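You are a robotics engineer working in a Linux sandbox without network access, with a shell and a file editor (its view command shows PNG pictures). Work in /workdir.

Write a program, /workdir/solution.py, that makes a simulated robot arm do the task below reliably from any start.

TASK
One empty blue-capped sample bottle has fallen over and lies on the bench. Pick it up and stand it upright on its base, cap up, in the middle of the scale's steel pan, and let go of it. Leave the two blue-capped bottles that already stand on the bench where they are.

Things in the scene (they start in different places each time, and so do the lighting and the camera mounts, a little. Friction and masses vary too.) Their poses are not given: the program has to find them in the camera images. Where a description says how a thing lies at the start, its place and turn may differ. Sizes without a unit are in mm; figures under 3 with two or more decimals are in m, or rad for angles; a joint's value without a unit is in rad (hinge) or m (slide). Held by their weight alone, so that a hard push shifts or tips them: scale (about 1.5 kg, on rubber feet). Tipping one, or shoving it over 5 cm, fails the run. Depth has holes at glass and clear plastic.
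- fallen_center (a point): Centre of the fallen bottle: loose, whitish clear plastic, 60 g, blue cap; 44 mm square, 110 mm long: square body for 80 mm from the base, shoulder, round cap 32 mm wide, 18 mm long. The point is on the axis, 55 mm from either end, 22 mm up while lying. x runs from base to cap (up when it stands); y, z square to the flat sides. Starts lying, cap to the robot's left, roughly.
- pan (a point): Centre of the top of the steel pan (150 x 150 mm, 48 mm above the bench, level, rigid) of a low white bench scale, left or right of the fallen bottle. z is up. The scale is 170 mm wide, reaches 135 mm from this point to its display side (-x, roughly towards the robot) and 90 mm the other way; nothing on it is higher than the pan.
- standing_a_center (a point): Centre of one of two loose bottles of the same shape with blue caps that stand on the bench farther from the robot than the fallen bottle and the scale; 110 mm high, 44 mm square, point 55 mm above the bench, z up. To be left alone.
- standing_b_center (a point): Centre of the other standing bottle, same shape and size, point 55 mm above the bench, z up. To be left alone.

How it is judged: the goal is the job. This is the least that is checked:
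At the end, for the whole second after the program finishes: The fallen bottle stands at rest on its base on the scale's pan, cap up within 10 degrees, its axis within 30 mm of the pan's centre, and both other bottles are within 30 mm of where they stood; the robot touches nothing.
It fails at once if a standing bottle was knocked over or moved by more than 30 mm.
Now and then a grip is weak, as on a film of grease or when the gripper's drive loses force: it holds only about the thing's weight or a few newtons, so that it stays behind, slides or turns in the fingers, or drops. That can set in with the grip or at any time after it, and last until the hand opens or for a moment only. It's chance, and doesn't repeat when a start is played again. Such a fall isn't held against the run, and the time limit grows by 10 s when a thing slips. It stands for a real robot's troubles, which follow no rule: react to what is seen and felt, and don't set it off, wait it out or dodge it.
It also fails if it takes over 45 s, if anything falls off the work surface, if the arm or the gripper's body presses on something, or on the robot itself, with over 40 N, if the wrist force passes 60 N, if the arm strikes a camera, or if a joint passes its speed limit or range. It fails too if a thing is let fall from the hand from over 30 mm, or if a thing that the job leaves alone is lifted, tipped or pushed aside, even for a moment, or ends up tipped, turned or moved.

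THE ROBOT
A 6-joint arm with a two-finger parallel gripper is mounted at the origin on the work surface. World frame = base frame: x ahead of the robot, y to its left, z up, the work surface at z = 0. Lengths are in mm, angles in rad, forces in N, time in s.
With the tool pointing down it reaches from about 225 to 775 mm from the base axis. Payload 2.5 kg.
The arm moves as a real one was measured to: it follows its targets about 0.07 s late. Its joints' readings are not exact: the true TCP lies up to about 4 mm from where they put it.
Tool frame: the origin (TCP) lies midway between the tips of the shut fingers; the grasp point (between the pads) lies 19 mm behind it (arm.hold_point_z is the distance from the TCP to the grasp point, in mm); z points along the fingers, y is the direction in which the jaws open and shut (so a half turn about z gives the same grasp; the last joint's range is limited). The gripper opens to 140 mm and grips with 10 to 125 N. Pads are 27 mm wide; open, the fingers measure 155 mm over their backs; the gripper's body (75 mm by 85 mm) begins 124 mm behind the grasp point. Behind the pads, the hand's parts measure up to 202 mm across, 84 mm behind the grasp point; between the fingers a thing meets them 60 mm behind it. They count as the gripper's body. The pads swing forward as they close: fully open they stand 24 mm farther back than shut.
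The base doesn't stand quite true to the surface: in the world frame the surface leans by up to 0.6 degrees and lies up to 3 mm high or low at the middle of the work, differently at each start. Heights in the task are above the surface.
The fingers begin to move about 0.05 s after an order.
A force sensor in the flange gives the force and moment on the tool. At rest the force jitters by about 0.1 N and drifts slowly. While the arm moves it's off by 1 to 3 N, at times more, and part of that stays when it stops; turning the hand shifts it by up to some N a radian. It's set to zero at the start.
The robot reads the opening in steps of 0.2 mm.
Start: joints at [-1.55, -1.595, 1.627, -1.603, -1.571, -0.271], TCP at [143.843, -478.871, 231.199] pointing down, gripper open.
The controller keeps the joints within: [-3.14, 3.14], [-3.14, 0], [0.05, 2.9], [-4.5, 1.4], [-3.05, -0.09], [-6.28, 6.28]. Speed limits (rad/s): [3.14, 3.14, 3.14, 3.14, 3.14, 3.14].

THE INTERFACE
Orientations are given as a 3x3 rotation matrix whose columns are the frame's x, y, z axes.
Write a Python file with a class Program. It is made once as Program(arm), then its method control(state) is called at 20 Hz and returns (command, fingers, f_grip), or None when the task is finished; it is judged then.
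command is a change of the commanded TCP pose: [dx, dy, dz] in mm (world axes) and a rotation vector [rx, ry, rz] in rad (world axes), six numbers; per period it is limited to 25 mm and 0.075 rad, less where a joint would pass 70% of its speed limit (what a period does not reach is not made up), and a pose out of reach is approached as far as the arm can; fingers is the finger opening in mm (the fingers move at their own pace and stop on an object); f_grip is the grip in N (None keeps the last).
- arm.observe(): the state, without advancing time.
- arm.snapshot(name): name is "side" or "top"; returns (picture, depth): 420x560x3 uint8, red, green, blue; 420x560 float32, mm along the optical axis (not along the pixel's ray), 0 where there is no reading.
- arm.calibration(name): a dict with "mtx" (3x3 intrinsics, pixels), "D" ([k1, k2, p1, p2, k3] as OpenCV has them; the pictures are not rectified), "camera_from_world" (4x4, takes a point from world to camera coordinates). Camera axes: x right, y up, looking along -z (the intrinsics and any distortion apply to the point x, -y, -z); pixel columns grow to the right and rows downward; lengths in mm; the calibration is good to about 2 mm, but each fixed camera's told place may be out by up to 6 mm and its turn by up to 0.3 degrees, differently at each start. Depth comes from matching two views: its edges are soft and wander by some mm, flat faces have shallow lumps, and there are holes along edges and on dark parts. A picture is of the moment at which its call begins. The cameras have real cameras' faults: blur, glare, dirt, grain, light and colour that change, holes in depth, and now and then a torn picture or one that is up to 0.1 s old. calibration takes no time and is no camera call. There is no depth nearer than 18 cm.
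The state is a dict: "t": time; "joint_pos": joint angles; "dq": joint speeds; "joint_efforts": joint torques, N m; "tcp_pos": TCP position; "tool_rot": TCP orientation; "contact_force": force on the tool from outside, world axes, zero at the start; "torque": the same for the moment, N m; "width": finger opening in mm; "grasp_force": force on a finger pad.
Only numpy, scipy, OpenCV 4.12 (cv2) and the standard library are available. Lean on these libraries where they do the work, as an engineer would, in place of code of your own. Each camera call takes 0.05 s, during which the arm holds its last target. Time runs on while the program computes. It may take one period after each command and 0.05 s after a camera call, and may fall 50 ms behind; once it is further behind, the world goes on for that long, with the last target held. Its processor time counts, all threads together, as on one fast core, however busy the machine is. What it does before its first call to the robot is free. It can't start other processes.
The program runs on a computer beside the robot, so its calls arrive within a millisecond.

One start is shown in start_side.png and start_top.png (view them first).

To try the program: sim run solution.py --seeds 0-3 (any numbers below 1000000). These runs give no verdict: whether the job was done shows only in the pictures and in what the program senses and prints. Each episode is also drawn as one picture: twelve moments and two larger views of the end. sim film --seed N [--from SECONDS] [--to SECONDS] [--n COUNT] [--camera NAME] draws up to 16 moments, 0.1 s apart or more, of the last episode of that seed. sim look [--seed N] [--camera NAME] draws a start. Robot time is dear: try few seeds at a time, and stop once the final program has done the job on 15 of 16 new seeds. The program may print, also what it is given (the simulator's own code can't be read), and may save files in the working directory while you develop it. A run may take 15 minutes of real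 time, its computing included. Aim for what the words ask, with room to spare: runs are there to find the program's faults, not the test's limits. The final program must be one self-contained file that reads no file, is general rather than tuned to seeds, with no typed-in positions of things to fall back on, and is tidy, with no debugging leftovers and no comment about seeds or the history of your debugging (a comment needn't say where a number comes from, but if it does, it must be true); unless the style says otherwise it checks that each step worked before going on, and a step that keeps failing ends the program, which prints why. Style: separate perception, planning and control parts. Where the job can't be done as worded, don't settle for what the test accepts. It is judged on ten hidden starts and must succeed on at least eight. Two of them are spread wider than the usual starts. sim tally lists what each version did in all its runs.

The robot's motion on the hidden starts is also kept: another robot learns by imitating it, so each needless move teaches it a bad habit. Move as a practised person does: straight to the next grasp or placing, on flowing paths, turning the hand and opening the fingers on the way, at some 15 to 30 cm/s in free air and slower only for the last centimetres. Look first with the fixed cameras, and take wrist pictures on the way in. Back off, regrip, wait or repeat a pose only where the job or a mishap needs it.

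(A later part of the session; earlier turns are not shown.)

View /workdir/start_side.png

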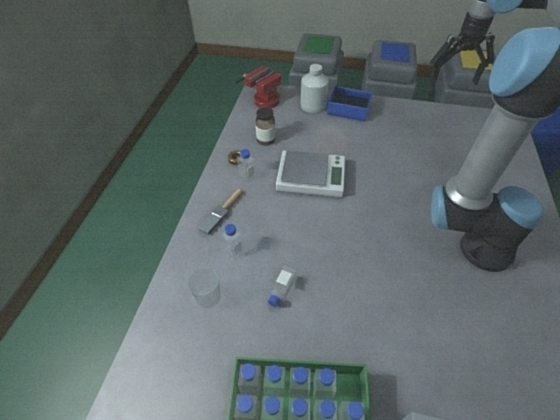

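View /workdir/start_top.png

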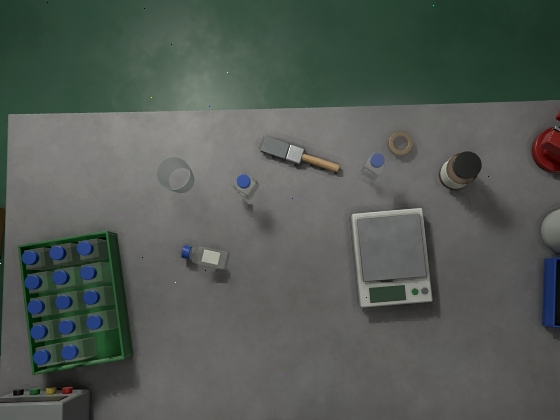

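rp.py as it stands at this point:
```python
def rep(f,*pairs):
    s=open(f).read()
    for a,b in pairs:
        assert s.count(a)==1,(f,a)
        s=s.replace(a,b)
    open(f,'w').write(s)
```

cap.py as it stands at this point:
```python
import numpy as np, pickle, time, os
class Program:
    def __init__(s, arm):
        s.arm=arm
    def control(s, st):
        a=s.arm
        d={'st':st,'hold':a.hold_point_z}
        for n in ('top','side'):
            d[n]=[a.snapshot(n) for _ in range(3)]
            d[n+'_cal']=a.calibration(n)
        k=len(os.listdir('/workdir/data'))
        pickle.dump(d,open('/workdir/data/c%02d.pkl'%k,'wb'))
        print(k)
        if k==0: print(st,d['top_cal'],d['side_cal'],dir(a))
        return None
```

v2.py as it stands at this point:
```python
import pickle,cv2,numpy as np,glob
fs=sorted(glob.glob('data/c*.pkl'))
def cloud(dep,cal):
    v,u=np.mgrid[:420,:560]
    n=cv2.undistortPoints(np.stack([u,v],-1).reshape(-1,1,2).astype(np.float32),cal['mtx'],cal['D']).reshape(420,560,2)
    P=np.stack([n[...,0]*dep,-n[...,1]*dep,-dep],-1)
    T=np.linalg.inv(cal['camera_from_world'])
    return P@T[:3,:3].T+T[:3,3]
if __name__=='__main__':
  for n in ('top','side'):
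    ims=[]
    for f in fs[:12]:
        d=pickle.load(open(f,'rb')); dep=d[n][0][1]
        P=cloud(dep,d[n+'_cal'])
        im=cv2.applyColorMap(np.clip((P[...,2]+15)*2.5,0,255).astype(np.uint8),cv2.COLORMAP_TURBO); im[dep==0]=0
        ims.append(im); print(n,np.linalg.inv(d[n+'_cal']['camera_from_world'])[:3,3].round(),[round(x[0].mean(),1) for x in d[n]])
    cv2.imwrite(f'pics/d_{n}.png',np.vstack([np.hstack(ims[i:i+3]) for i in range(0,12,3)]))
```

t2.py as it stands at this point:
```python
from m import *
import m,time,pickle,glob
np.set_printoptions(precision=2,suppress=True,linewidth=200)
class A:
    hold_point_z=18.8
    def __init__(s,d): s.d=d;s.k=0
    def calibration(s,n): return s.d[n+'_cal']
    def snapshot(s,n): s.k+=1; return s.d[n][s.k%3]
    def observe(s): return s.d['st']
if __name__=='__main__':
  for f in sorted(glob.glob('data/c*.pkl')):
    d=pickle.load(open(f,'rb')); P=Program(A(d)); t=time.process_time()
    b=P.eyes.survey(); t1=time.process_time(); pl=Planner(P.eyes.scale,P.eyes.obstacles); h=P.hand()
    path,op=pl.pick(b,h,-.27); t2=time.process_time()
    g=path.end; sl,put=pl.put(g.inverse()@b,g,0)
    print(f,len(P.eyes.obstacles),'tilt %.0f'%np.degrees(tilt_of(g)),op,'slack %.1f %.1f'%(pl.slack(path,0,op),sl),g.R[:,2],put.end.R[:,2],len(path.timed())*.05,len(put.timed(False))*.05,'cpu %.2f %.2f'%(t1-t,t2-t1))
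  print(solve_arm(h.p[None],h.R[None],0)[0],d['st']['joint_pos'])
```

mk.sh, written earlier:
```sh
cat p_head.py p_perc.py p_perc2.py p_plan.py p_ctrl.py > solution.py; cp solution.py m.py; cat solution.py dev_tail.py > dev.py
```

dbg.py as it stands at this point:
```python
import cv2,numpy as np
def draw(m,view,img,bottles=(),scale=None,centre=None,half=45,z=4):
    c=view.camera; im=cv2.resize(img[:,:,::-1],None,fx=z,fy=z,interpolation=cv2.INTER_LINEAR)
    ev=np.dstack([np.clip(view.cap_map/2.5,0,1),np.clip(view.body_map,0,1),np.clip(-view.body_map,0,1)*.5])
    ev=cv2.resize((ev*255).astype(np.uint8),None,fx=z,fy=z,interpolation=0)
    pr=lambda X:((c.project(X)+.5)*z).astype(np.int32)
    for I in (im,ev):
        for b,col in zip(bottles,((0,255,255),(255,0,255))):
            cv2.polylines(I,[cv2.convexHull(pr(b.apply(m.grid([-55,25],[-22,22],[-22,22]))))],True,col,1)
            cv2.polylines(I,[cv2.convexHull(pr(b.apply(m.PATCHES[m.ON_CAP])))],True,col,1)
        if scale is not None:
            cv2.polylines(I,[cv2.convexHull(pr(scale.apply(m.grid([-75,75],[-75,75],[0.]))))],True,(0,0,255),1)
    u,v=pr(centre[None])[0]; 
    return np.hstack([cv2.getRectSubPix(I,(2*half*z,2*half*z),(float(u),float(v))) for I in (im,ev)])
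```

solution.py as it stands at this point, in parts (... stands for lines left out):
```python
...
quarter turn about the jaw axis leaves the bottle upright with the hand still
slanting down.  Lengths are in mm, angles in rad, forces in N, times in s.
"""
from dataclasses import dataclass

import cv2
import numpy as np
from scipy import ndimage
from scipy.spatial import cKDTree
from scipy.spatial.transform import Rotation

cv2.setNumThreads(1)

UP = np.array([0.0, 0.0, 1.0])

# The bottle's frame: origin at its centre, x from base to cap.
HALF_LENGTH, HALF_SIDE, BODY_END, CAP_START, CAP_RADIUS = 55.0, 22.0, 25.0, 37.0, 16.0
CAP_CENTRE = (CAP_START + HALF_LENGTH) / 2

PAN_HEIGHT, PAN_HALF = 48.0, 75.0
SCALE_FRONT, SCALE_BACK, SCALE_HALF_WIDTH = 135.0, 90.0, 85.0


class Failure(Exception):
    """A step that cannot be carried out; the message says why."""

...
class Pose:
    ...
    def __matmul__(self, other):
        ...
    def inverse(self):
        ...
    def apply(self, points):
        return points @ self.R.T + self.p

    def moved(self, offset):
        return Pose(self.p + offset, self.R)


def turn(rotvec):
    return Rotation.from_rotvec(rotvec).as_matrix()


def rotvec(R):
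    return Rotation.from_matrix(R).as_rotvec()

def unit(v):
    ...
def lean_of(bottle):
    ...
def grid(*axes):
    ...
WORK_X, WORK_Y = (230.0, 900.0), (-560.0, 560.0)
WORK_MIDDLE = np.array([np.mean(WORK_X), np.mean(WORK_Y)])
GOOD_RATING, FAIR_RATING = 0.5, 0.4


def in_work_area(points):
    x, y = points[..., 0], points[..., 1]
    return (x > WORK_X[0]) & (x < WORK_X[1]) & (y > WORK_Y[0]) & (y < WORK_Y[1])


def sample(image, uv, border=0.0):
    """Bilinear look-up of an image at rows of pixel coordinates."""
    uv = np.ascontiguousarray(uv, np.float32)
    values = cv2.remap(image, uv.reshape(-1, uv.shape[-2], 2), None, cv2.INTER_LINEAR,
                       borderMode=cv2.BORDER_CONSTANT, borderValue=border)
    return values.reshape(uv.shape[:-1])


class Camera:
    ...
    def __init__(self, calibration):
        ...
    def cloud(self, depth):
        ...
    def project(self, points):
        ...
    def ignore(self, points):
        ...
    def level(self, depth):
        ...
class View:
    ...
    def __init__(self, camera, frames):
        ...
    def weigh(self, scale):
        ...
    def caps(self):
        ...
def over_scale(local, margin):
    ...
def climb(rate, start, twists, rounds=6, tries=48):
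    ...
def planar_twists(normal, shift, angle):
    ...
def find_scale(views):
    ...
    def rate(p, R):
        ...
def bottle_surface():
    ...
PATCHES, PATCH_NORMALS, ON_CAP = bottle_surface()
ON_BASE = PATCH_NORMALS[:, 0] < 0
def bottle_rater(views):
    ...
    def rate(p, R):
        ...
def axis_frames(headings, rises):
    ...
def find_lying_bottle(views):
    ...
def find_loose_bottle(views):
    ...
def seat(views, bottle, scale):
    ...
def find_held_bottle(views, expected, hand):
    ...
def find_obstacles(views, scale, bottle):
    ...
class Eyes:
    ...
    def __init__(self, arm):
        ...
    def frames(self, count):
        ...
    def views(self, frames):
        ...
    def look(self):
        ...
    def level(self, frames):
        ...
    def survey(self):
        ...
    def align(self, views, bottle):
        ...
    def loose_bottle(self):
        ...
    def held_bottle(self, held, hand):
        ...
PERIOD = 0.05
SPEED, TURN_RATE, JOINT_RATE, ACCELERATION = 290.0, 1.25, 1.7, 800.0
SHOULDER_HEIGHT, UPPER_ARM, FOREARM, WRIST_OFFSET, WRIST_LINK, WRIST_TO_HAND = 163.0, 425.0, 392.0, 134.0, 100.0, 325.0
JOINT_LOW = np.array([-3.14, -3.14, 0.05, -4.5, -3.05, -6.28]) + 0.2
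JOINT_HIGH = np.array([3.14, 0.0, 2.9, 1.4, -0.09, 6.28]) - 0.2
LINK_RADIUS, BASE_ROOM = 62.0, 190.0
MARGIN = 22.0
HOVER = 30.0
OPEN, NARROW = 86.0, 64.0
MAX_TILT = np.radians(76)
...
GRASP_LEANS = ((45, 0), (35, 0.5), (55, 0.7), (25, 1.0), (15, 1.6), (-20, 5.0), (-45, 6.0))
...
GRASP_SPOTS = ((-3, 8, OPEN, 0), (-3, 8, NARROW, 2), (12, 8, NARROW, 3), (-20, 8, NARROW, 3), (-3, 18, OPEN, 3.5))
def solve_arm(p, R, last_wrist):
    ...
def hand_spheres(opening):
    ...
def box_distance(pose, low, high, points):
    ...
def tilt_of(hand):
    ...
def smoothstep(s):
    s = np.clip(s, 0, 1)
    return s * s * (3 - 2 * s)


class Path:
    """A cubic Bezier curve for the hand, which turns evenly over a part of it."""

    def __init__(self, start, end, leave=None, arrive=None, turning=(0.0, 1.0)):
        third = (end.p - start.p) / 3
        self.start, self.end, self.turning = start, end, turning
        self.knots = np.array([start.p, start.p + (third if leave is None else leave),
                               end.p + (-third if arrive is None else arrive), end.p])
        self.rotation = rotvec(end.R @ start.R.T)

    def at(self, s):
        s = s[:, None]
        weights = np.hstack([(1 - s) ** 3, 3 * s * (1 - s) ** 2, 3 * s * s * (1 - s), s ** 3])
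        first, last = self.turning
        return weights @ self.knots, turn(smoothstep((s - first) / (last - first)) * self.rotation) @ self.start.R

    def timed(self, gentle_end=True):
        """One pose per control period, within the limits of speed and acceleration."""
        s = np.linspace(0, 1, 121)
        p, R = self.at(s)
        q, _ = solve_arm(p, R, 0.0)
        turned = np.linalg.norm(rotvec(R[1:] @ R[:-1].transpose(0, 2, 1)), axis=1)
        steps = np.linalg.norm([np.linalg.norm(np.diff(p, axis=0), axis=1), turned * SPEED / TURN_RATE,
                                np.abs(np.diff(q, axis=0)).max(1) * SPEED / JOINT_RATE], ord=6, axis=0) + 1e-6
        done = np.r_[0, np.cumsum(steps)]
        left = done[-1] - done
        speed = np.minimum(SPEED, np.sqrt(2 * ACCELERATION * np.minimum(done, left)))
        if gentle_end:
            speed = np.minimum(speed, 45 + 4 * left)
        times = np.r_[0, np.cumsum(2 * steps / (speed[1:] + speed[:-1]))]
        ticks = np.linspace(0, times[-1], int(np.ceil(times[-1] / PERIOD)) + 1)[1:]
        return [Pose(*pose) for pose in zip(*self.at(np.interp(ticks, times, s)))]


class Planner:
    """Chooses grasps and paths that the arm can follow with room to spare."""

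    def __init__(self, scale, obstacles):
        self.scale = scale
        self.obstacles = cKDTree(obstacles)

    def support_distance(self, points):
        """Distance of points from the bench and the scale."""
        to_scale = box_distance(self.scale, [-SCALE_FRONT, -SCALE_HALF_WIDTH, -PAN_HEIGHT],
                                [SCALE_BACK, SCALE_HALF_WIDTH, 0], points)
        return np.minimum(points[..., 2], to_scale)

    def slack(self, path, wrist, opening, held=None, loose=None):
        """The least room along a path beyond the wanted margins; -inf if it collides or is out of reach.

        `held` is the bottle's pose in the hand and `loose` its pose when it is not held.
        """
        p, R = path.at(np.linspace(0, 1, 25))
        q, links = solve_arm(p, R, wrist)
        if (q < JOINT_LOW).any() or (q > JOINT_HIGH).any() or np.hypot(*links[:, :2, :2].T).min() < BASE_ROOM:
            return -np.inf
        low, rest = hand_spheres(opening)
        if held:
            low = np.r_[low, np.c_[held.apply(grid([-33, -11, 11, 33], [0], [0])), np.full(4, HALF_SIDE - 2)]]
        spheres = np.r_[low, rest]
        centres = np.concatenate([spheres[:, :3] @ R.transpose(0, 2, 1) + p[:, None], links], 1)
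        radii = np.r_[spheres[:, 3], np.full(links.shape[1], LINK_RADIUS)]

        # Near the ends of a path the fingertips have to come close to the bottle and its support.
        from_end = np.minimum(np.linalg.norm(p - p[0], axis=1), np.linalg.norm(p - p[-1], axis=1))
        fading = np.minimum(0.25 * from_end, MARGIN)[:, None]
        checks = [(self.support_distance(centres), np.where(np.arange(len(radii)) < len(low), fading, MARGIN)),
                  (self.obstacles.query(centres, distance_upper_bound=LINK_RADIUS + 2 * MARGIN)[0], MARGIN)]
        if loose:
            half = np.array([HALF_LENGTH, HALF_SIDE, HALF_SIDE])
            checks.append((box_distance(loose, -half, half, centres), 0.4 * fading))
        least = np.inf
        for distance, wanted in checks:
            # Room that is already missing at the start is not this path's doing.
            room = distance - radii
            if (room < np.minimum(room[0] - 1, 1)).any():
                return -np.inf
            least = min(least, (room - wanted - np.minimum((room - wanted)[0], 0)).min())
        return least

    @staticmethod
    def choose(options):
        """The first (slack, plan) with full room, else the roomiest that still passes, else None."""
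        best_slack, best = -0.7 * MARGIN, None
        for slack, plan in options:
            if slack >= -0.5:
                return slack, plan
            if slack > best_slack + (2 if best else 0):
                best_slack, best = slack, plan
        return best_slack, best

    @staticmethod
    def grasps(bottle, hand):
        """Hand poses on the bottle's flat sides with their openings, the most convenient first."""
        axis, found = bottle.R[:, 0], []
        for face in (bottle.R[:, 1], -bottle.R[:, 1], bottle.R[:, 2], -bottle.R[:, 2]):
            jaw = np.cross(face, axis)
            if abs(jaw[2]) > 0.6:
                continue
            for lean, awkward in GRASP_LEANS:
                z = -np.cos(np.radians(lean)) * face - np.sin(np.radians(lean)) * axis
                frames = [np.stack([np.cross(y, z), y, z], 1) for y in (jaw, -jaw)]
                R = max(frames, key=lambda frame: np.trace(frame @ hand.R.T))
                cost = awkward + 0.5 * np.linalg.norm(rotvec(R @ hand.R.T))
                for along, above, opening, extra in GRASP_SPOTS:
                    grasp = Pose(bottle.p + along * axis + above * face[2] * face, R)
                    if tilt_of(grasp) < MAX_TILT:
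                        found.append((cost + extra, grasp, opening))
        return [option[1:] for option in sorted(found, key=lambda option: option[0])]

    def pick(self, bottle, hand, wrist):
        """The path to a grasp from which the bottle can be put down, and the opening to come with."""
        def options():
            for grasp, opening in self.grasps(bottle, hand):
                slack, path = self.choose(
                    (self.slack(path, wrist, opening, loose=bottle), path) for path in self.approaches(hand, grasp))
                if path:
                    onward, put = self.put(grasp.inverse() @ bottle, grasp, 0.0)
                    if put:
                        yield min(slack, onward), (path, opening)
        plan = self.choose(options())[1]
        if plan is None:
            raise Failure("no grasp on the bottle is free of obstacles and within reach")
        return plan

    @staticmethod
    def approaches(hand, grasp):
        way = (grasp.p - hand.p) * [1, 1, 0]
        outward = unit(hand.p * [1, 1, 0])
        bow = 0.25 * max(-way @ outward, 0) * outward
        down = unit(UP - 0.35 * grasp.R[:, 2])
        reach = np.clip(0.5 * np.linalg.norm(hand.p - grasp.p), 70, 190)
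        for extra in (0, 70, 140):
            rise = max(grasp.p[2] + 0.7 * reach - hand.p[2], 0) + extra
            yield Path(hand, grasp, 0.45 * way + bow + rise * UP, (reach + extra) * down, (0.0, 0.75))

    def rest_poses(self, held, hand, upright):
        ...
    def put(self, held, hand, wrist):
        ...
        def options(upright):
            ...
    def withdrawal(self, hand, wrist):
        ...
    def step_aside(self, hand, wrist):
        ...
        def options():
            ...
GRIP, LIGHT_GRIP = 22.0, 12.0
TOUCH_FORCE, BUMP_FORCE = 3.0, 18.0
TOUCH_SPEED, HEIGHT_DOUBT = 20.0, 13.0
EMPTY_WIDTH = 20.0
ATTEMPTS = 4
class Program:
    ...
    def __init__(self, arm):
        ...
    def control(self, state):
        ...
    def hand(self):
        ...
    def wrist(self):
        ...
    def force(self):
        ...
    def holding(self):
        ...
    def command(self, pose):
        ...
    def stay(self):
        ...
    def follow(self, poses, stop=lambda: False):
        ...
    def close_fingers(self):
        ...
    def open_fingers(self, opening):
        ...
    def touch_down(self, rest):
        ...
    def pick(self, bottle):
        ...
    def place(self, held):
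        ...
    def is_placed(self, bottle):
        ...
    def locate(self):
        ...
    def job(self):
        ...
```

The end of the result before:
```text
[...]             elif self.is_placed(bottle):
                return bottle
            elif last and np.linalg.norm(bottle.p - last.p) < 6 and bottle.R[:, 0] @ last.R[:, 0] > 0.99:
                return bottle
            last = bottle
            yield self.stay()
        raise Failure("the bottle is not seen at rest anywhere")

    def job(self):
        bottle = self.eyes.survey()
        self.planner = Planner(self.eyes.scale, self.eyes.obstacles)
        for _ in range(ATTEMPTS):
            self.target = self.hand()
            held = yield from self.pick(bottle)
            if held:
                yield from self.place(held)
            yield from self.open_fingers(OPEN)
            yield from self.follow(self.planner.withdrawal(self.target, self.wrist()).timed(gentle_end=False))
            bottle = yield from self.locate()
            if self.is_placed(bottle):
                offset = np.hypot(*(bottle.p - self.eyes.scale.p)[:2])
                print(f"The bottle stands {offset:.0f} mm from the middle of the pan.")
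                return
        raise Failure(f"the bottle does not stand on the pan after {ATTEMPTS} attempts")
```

```bash
cd /workdir; python3 - <<'E'
from rp import rep
rep('p_head.py',("from scipy import ndimage\n",""),("PAN_HEIGHT, PAN_HALF = 48.0, 75.0","PAN_HEIGHT = 48.0"),
("def turn(rotvec):\n    return Rotation.from_rotvec(rotvec)","def turn(vector):\n    return Rotation.from_rotvec(vector)"))
rep('p_perc.py',("def sample(image, uv, border=0.0):","def sample(image, uv):"),
("""cv2.INTER_LINEAR,
                       borderMode=cv2.BORDER_CONSTANT, borderValue=border)""","cv2.INTER_LINEAR)"),
("at rows of pixel coordinates.","at rows of pixel coordinates; zero outside it."))
rep('p_plan.py',("    def approaches(hand, grasp):\n",'    def approaches(hand, grasp):\n        """Ever higher arcs that swing clear of the robot\'s base and come down on the grasp."""\n'))
E
sh mk.sh; python3 -m pyflakes solution.py 2>&1 | head; sim run solution.py --seeds 100-115 | grep -v -e drawn -e printed: | sed 's/(forces smoothed.*limit)//'
```

```text
seed 100: ran (10.11 s, 0.06 s of it while the program computed)
  peaks : {'wrist_N': 13.39, 'joint_speed': 0.48}
    The bottle stands 3 mm from the middle of the pan.
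seed 101: ran (8.75 s, 0.1 s of it while the program computed)
  peaks : {'wrist_N': 13.25, 'joint_speed': 0.44}
    The bottle stands 0 mm from the middle of the pan.
seed 102: ran (9.3 s, 0.05 s of it while the program computed)
  peaks : {'wrist_N': 8.67, 'joint_speed': 0.49}
    The bottle stands 1 mm from the middle of the pan.
seed 103: ran (1.67 s, 0.17 s of it while the program computed)
  peaks : {'wrist_N': 0.02, 'joint_speed': 0.0}
    Stopped: no grasp on the bottle is free of obstacles and within reach
seed 104: ran (10.0 s)
  peaks : {'wrist_N': 14.27, 'joint_speed': 0.41}
    The bottle stands 1 mm from the middle of the pan.
seed 105: ran (10.05 s, 0.05 s of it while the program computed)
  peaks : {'wrist_N': 16.41, 'joint_speed': 0.36}
    The bottle stands 2 mm from the middle of the pan.
seed 106: ran (8.95 s)
  peaks : {'wrist_N': 10.26, 'joint_speed': 0.39}
    The bottle stands 1 mm from the middle of the pan.
seed 107: ran (10.85 s)
  peaks : {'wrist_N': 11.01, 'joint_speed': 0.48}
    The bottle stands 1 mm from the middle of the pan.
seed 108: ran (9.35 s)
  peaks : {'wrist_N': 10.5, 'joint_speed': 0.46}
    The bottle stands 1 mm from the middle of the pan.
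seed 109: ran (2.1 s)
  peaks : {'wrist_N': 0.03, 'joint_speed': 0.0}
    Stopped: the scale is not seen
seed 110: ran (8.7 s)
  peaks : {'wrist_N': 2.18, 'joint_speed': 0.49}
    The bottle stands 2 mm from the middle of the pan.
seed 111: ran (9.35 s)
  peaks : {'wrist_N': 21.24, 'joint_speed': 0.41}
    The bottle stands 3 mm from the middle of the pan.
seed 112: ran (9.4 s)
  peaks : {'wrist_N': 23.25, 'joint_speed': 0.46}
    The bottle stands 1 mm from the middle of the pan.
seed 113: ran (9.4 s, 0.05 s of it while the program computed)
  peaks : {'wrist_N': 14.99, 'joint_speed': 0.41}
    The bottle stands 1 mm from the middle of the pan.
seed 114: ran (8.76 s, 0.06 s of it while the program computed)
  peaks : {'wrist_N': 13.78, 'joint_speed': 0.51}
    The bottle stands 2 mm from the middle of the pan.
seed 115: ran (8.66 s, 0.16 s of it while the program computed)
  peaks : {'wrist_N': 10.45, 'joint_speed': 0.4}
    The bottle stands 2 mm from the middle of the pan.
16 run
```

```bash
cd /workdir; sim run cap.py --seeds 103-103 | tail -2; sim run cap.py --seeds 109-109 | tail -2; ls pics | grep _110; cat > v4.py <<'E'
from v2 import *
rows=[]
for f in fs[12:]:
    d=pickle.load(open(f,'rb'))
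    for n in ('top','side'):
        r=[d[n][0][0][:,:,::-1]]
        for j in (0,1):
            dep=d[n][j][1];P=cloud(dep,d[n+'_cal'])
            im=cv2.applyColorMap(np.clip((P[...,2]+15)*2.5,0,255).astype(np.uint8),cv2.COLORMAP_TURBO); im[dep==0]=0; r.append(im)
        rows.append(np.hstack(r))
cv2.imwrite('pics/z.png',np.vstack(rows))
E
python3 v4.py; cp pics/film_*_110.png pics/f110.png
```

View /workdir/pics/z.png

View /workdir/pics/f110.png

```text
    30
1 run
    31
1 run
film_46_110.png
```

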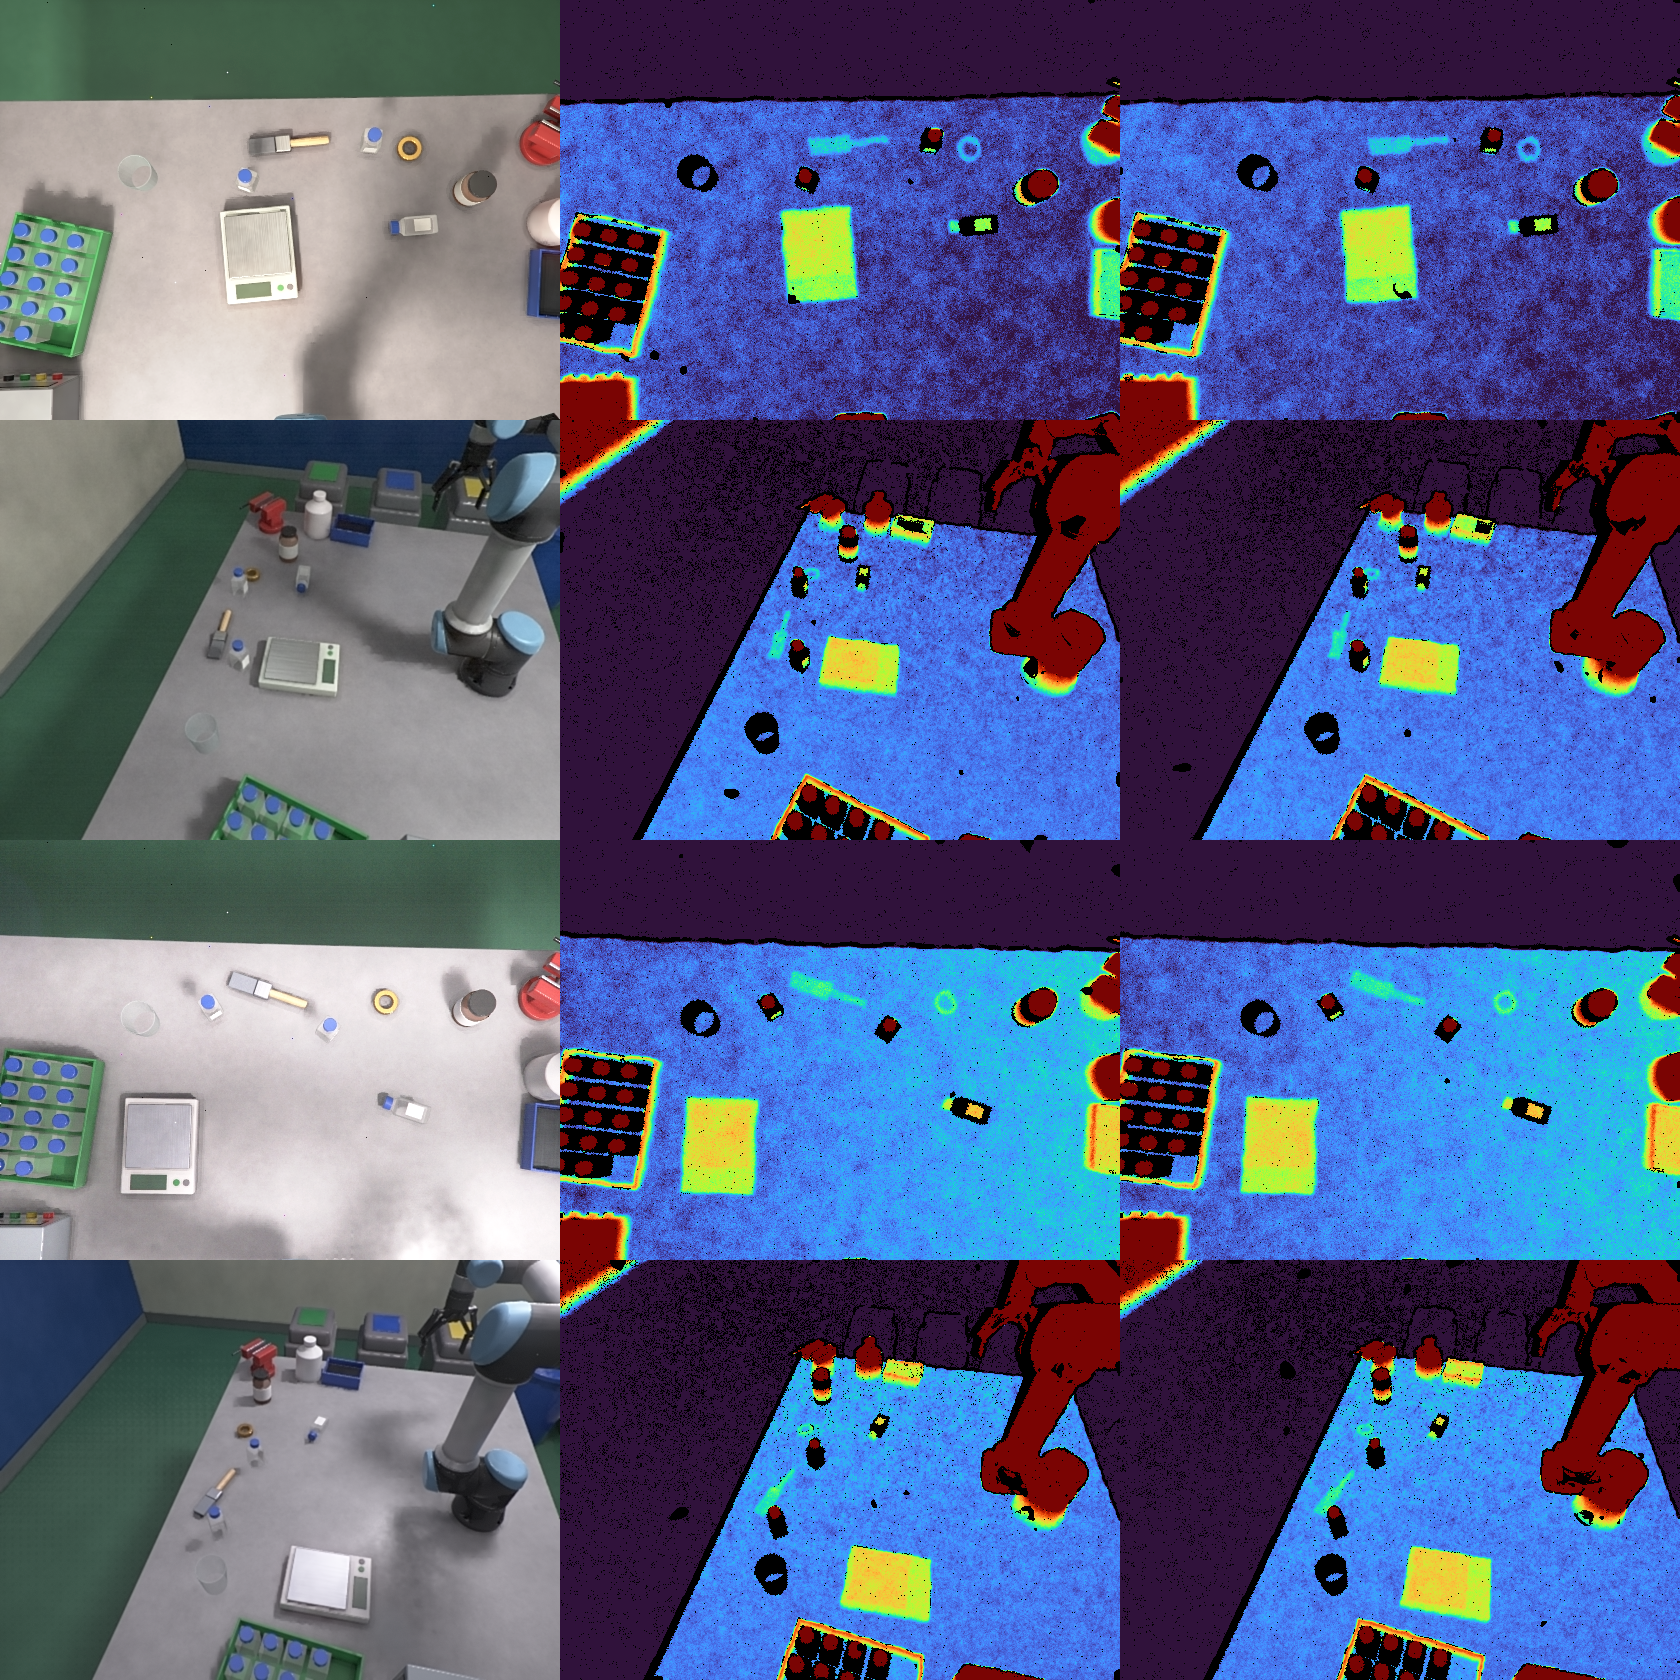

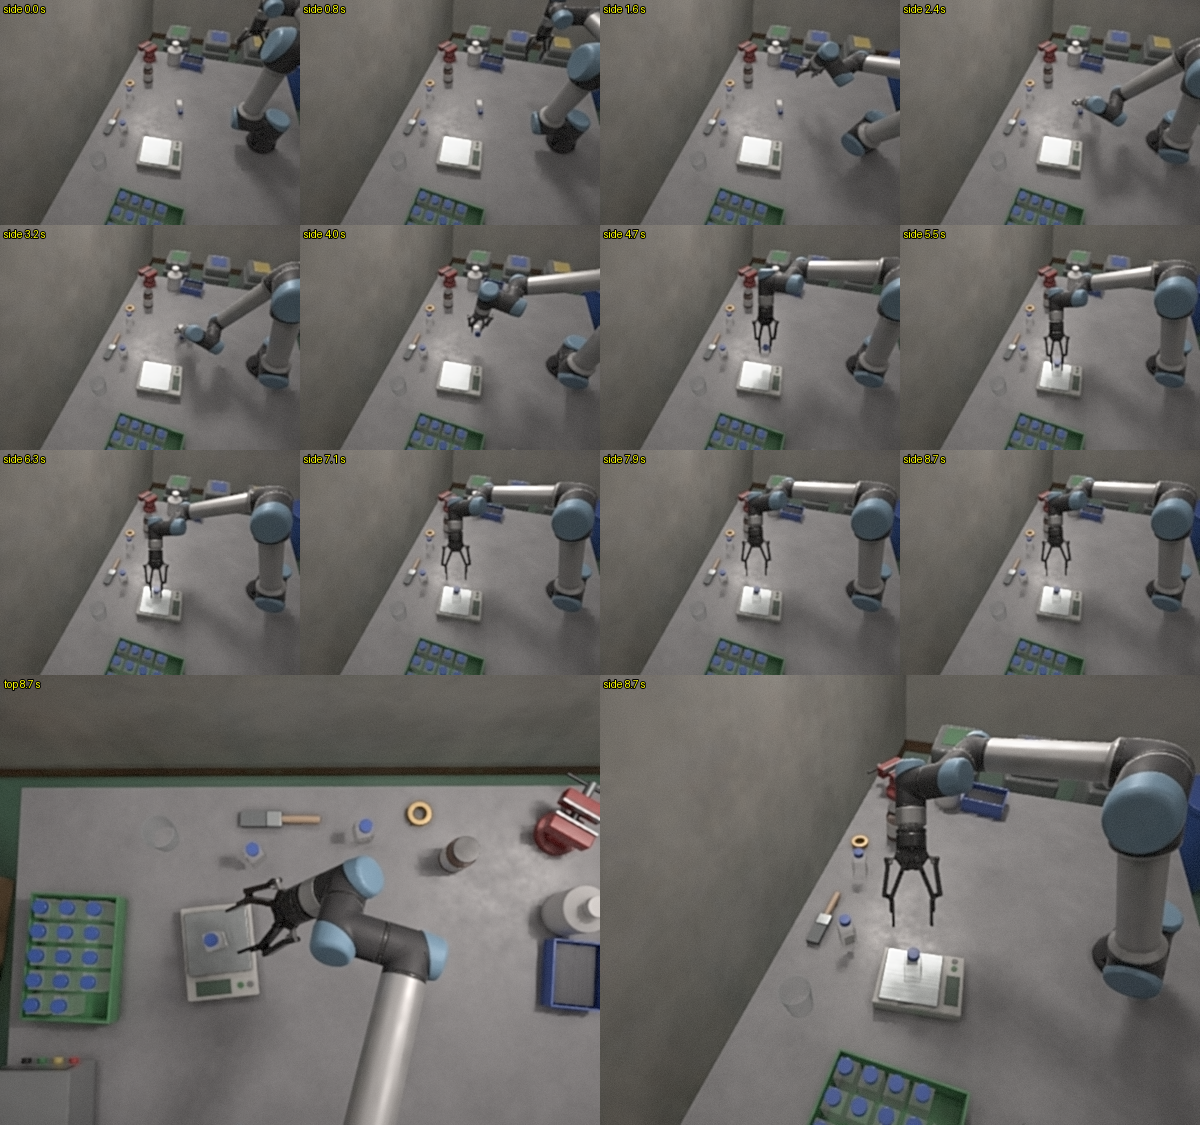

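```bash
cd /workdir; cat > t7.py <<'E'
from t2 import *
for f in ('data/c30.pkl','data/c31.pkl'):
  for off in range(3):
    d=pickle.load(open(f,'rb')); a=A(d); a.k=off; P=Program(a); e=P.eyes
    fr=e.frames(2); e.level(fr); vs=e.views(fr)
    oc=m.climb
    def cl(rate,s,*a,**k):
        r=oc(rate,s,*a,**k); print('   climb',s.p,r[0].p,rotvec(r[0].R),round(r[1],2)); return r
    m.climb=cl
    P=Program(a); print(f,[np.median(v.height[v.valid&in_work_area(v.points)]) for v in vs])
    try:
        b=P.eyes.survey(); pl=Planner(P.eyes.scale,P.eyes.obstacles); print(pl.pick(b,P.hand(),0))
    except Failure as x: print(x)
    m.climb=oc
E
python3 t7.py
```

```text
data/c30.pkl [np.float32(0.39990234), np.float32(0.4202881)]
   climb [542. 104.  48.] [574.01 111.43  48.  ] [0.   0.   0.07] 0.89
   climb [574.01 111.43  48.  ] [574.36 111.46  48.  ] [0.   0.   0.08] 0.89
   climb [ 615.88 -268.88   22.  ] [ 617.15 -269.41   22.  ] [0.   0.   1.65] 0.88
   climb [ 617.15 -269.41   22.  ] [ 619.22 -269.29   22.  ] [0.   0.   1.64] 0.97
   climb [ 617.15 -269.41   22.  ] [ 614.11 -271.02   22.  ] [0.   0.   1.64] 0.87
no grasp on the bottle is free of obstacles and within reach
data/c30.pkl [np.float32(0.53637695), np.float32(0.41256714)]
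   climb [542. 104.  48.] [574.42 112.05  48.  ] [0.   0.   0.07] 0.9
   climb [574.42 112.05  48.  ] [574.72 112.06  48.  ] [0.   0.   0.08] 0.9
   climb [ 615.32 -268.5    22.  ] [ 617.04 -269.58   22.  ] [0.   0.   1.65] 0.88
   climb [ 617.04 -269.58   22.  ] [ 619.29 -269.26   22.  ] [0.   0.   1.63] 0.98
   climb [ 617.04 -269.58   22.  ] [ 614.37 -271.39   22.  ] [0.   0.   1.64] 0.87
(<m.Path object at 0x7f3c863d7a10>, 86.0)
data/c30.pkl [np.float32(0.4720459), np.float32(0.37268066)]
   climb [562. 108.  48.] [575.1  111.43  48.  ] [0.   0.   0.07] 0.89
   climb [575.1  111.43  48.  ] [575.04 111.51  48.  ] [0.   0.   0.07] 0.89
   climb [ 615.63 -268.19   22.  ] [ 617.06 -269.56   22.  ] [0.   0.   1.66] 0.88
   climb [ 617.06 -269.56   22.  ] [ 619.72 -268.87   22.  ] [0.   0.   1.64] 0.98
   climb [ 617.06 -269.56   22.  ] [ 614.42 -270.66   22.  ] [0.   0.   1.65] 0.87
no grasp on the bottle is free of obstacles and within reach
data/c31.pkl [np.float32(0.4472046), np.float32(0.6923218)]
   climb [ 490. -640.   48.] [ 514.95 -650.39   48.  ] [ 0.    0.   -0.09] 0.26
   climb [ 514.95 -650.39   48.  ] [ 515.16 -650.19   48.  ] [ 0.    0.   -0.08] 0.26
   climb [ 490. -640.   48.] [ 515.33 -650.61   48.  ] [ 0.    0.   -0.09] 0.25
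   climb [ 515.33 -650.61   48.  ] [ 515.95 -651.08   48.  ] [ 0.    0.   -0.09] 0.25
   climb [ 486. -640.   48.] [ 514.63 -650.77   48.  ] [ 0.    0.   -0.08] 0.26
   climb [ 514.63 -650.77   48.  ] [ 515.38 -651.16   48.  ] [ 0.    0.   -0.09] 0.26
   climb [ 490. -640.   48.] [ 514.95 -650.39   48.  ] [ 0.    0.   -0.09] 0.26
   climb [ 514.95 -650.39   48.  ] [ 515.16 -650.19   48.  ] [ 0.    0.   -0.08] 0.26
the scale is not seen
data/c31.pkl [np.float32(0.4597168), np.float32(0.59436035)]
   climb [ 490. -640.   48.] [ 515.04 -649.76   48.  ] [ 0.    0.   -0.09] 0.25
   climb [ 515.04 -649.76   48.  ] [ 515.58 -650.52   48.  ] [ 0.    0.   -0.08] 0.25
   climb [ 486. -640.   48.] [ 514.63 -650.77   48.  ] [ 0.    0.   -0.08] 0.26
   climb [ 514.63 -650.77   48.  ] [ 515.17 -650.83   48.  ] [ 0.    0.   -0.09] 0.26
   climb [ 490. -640.   48.] [ 514.29 -650.3    48.  ] [ 0.    0.   -0.09] 0.26
   climb [ 514.29 -650.3    48.  ] [ 515.25 -650.66   48.  ] [ 0.    0.   -0.09] 0.26
   climb [ 490. -640.   48.] [ 515.04 -649.76   48.  ] [ 0.    0.   -0.09] 0.25
   climb [ 515.04 -649.76   48.  ] [ 515.58 -650.52   48.  ] [ 0.    0.   -0.08] 0.25
the scale is not seen
data/c31.pkl [np.float32(0.402771), np.float32(0.53637695)]
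   climb [ 486. -640.   48.] [ 514.63 -650.77   48.  ] [ 0.    0.   -0.08] 0.26
   climb [ 514.63 -650.77   48.  ] [ 515.17 -650.83   48.  ] [ 0.    0.   -0.09] 0.26
   climb [ 490. -640.   48.] [ 514.29 -650.3    48.  ] [ 0.    0.   -0.09] 0.26
   climb [ 514.29 -650.3    48.  ] [ 515.25 -650.66   48.  ] [ 0.    0.   -0.09] 0.26
   climb [ 490. -640.   48.] [ 515.04 -649.76   48.  ] [ 0.    0.   -0.09] 0.25
   climb [ 515.04 -649.76   48.  ] [ 515.12 -650.73   48.  ] [ 0.    0.   -0.09] 0.25
   climb [ 486. -640.   48.] [ 514.63 -650.77   48.  ] [ 0.    0.   -0.08] 0.26
   climb [ 514.63 -650.77   48.  ] [ 515.17 -650.83   48.  ] [ 0.    0.   -0.09] 0.26
the scale is not seen
```

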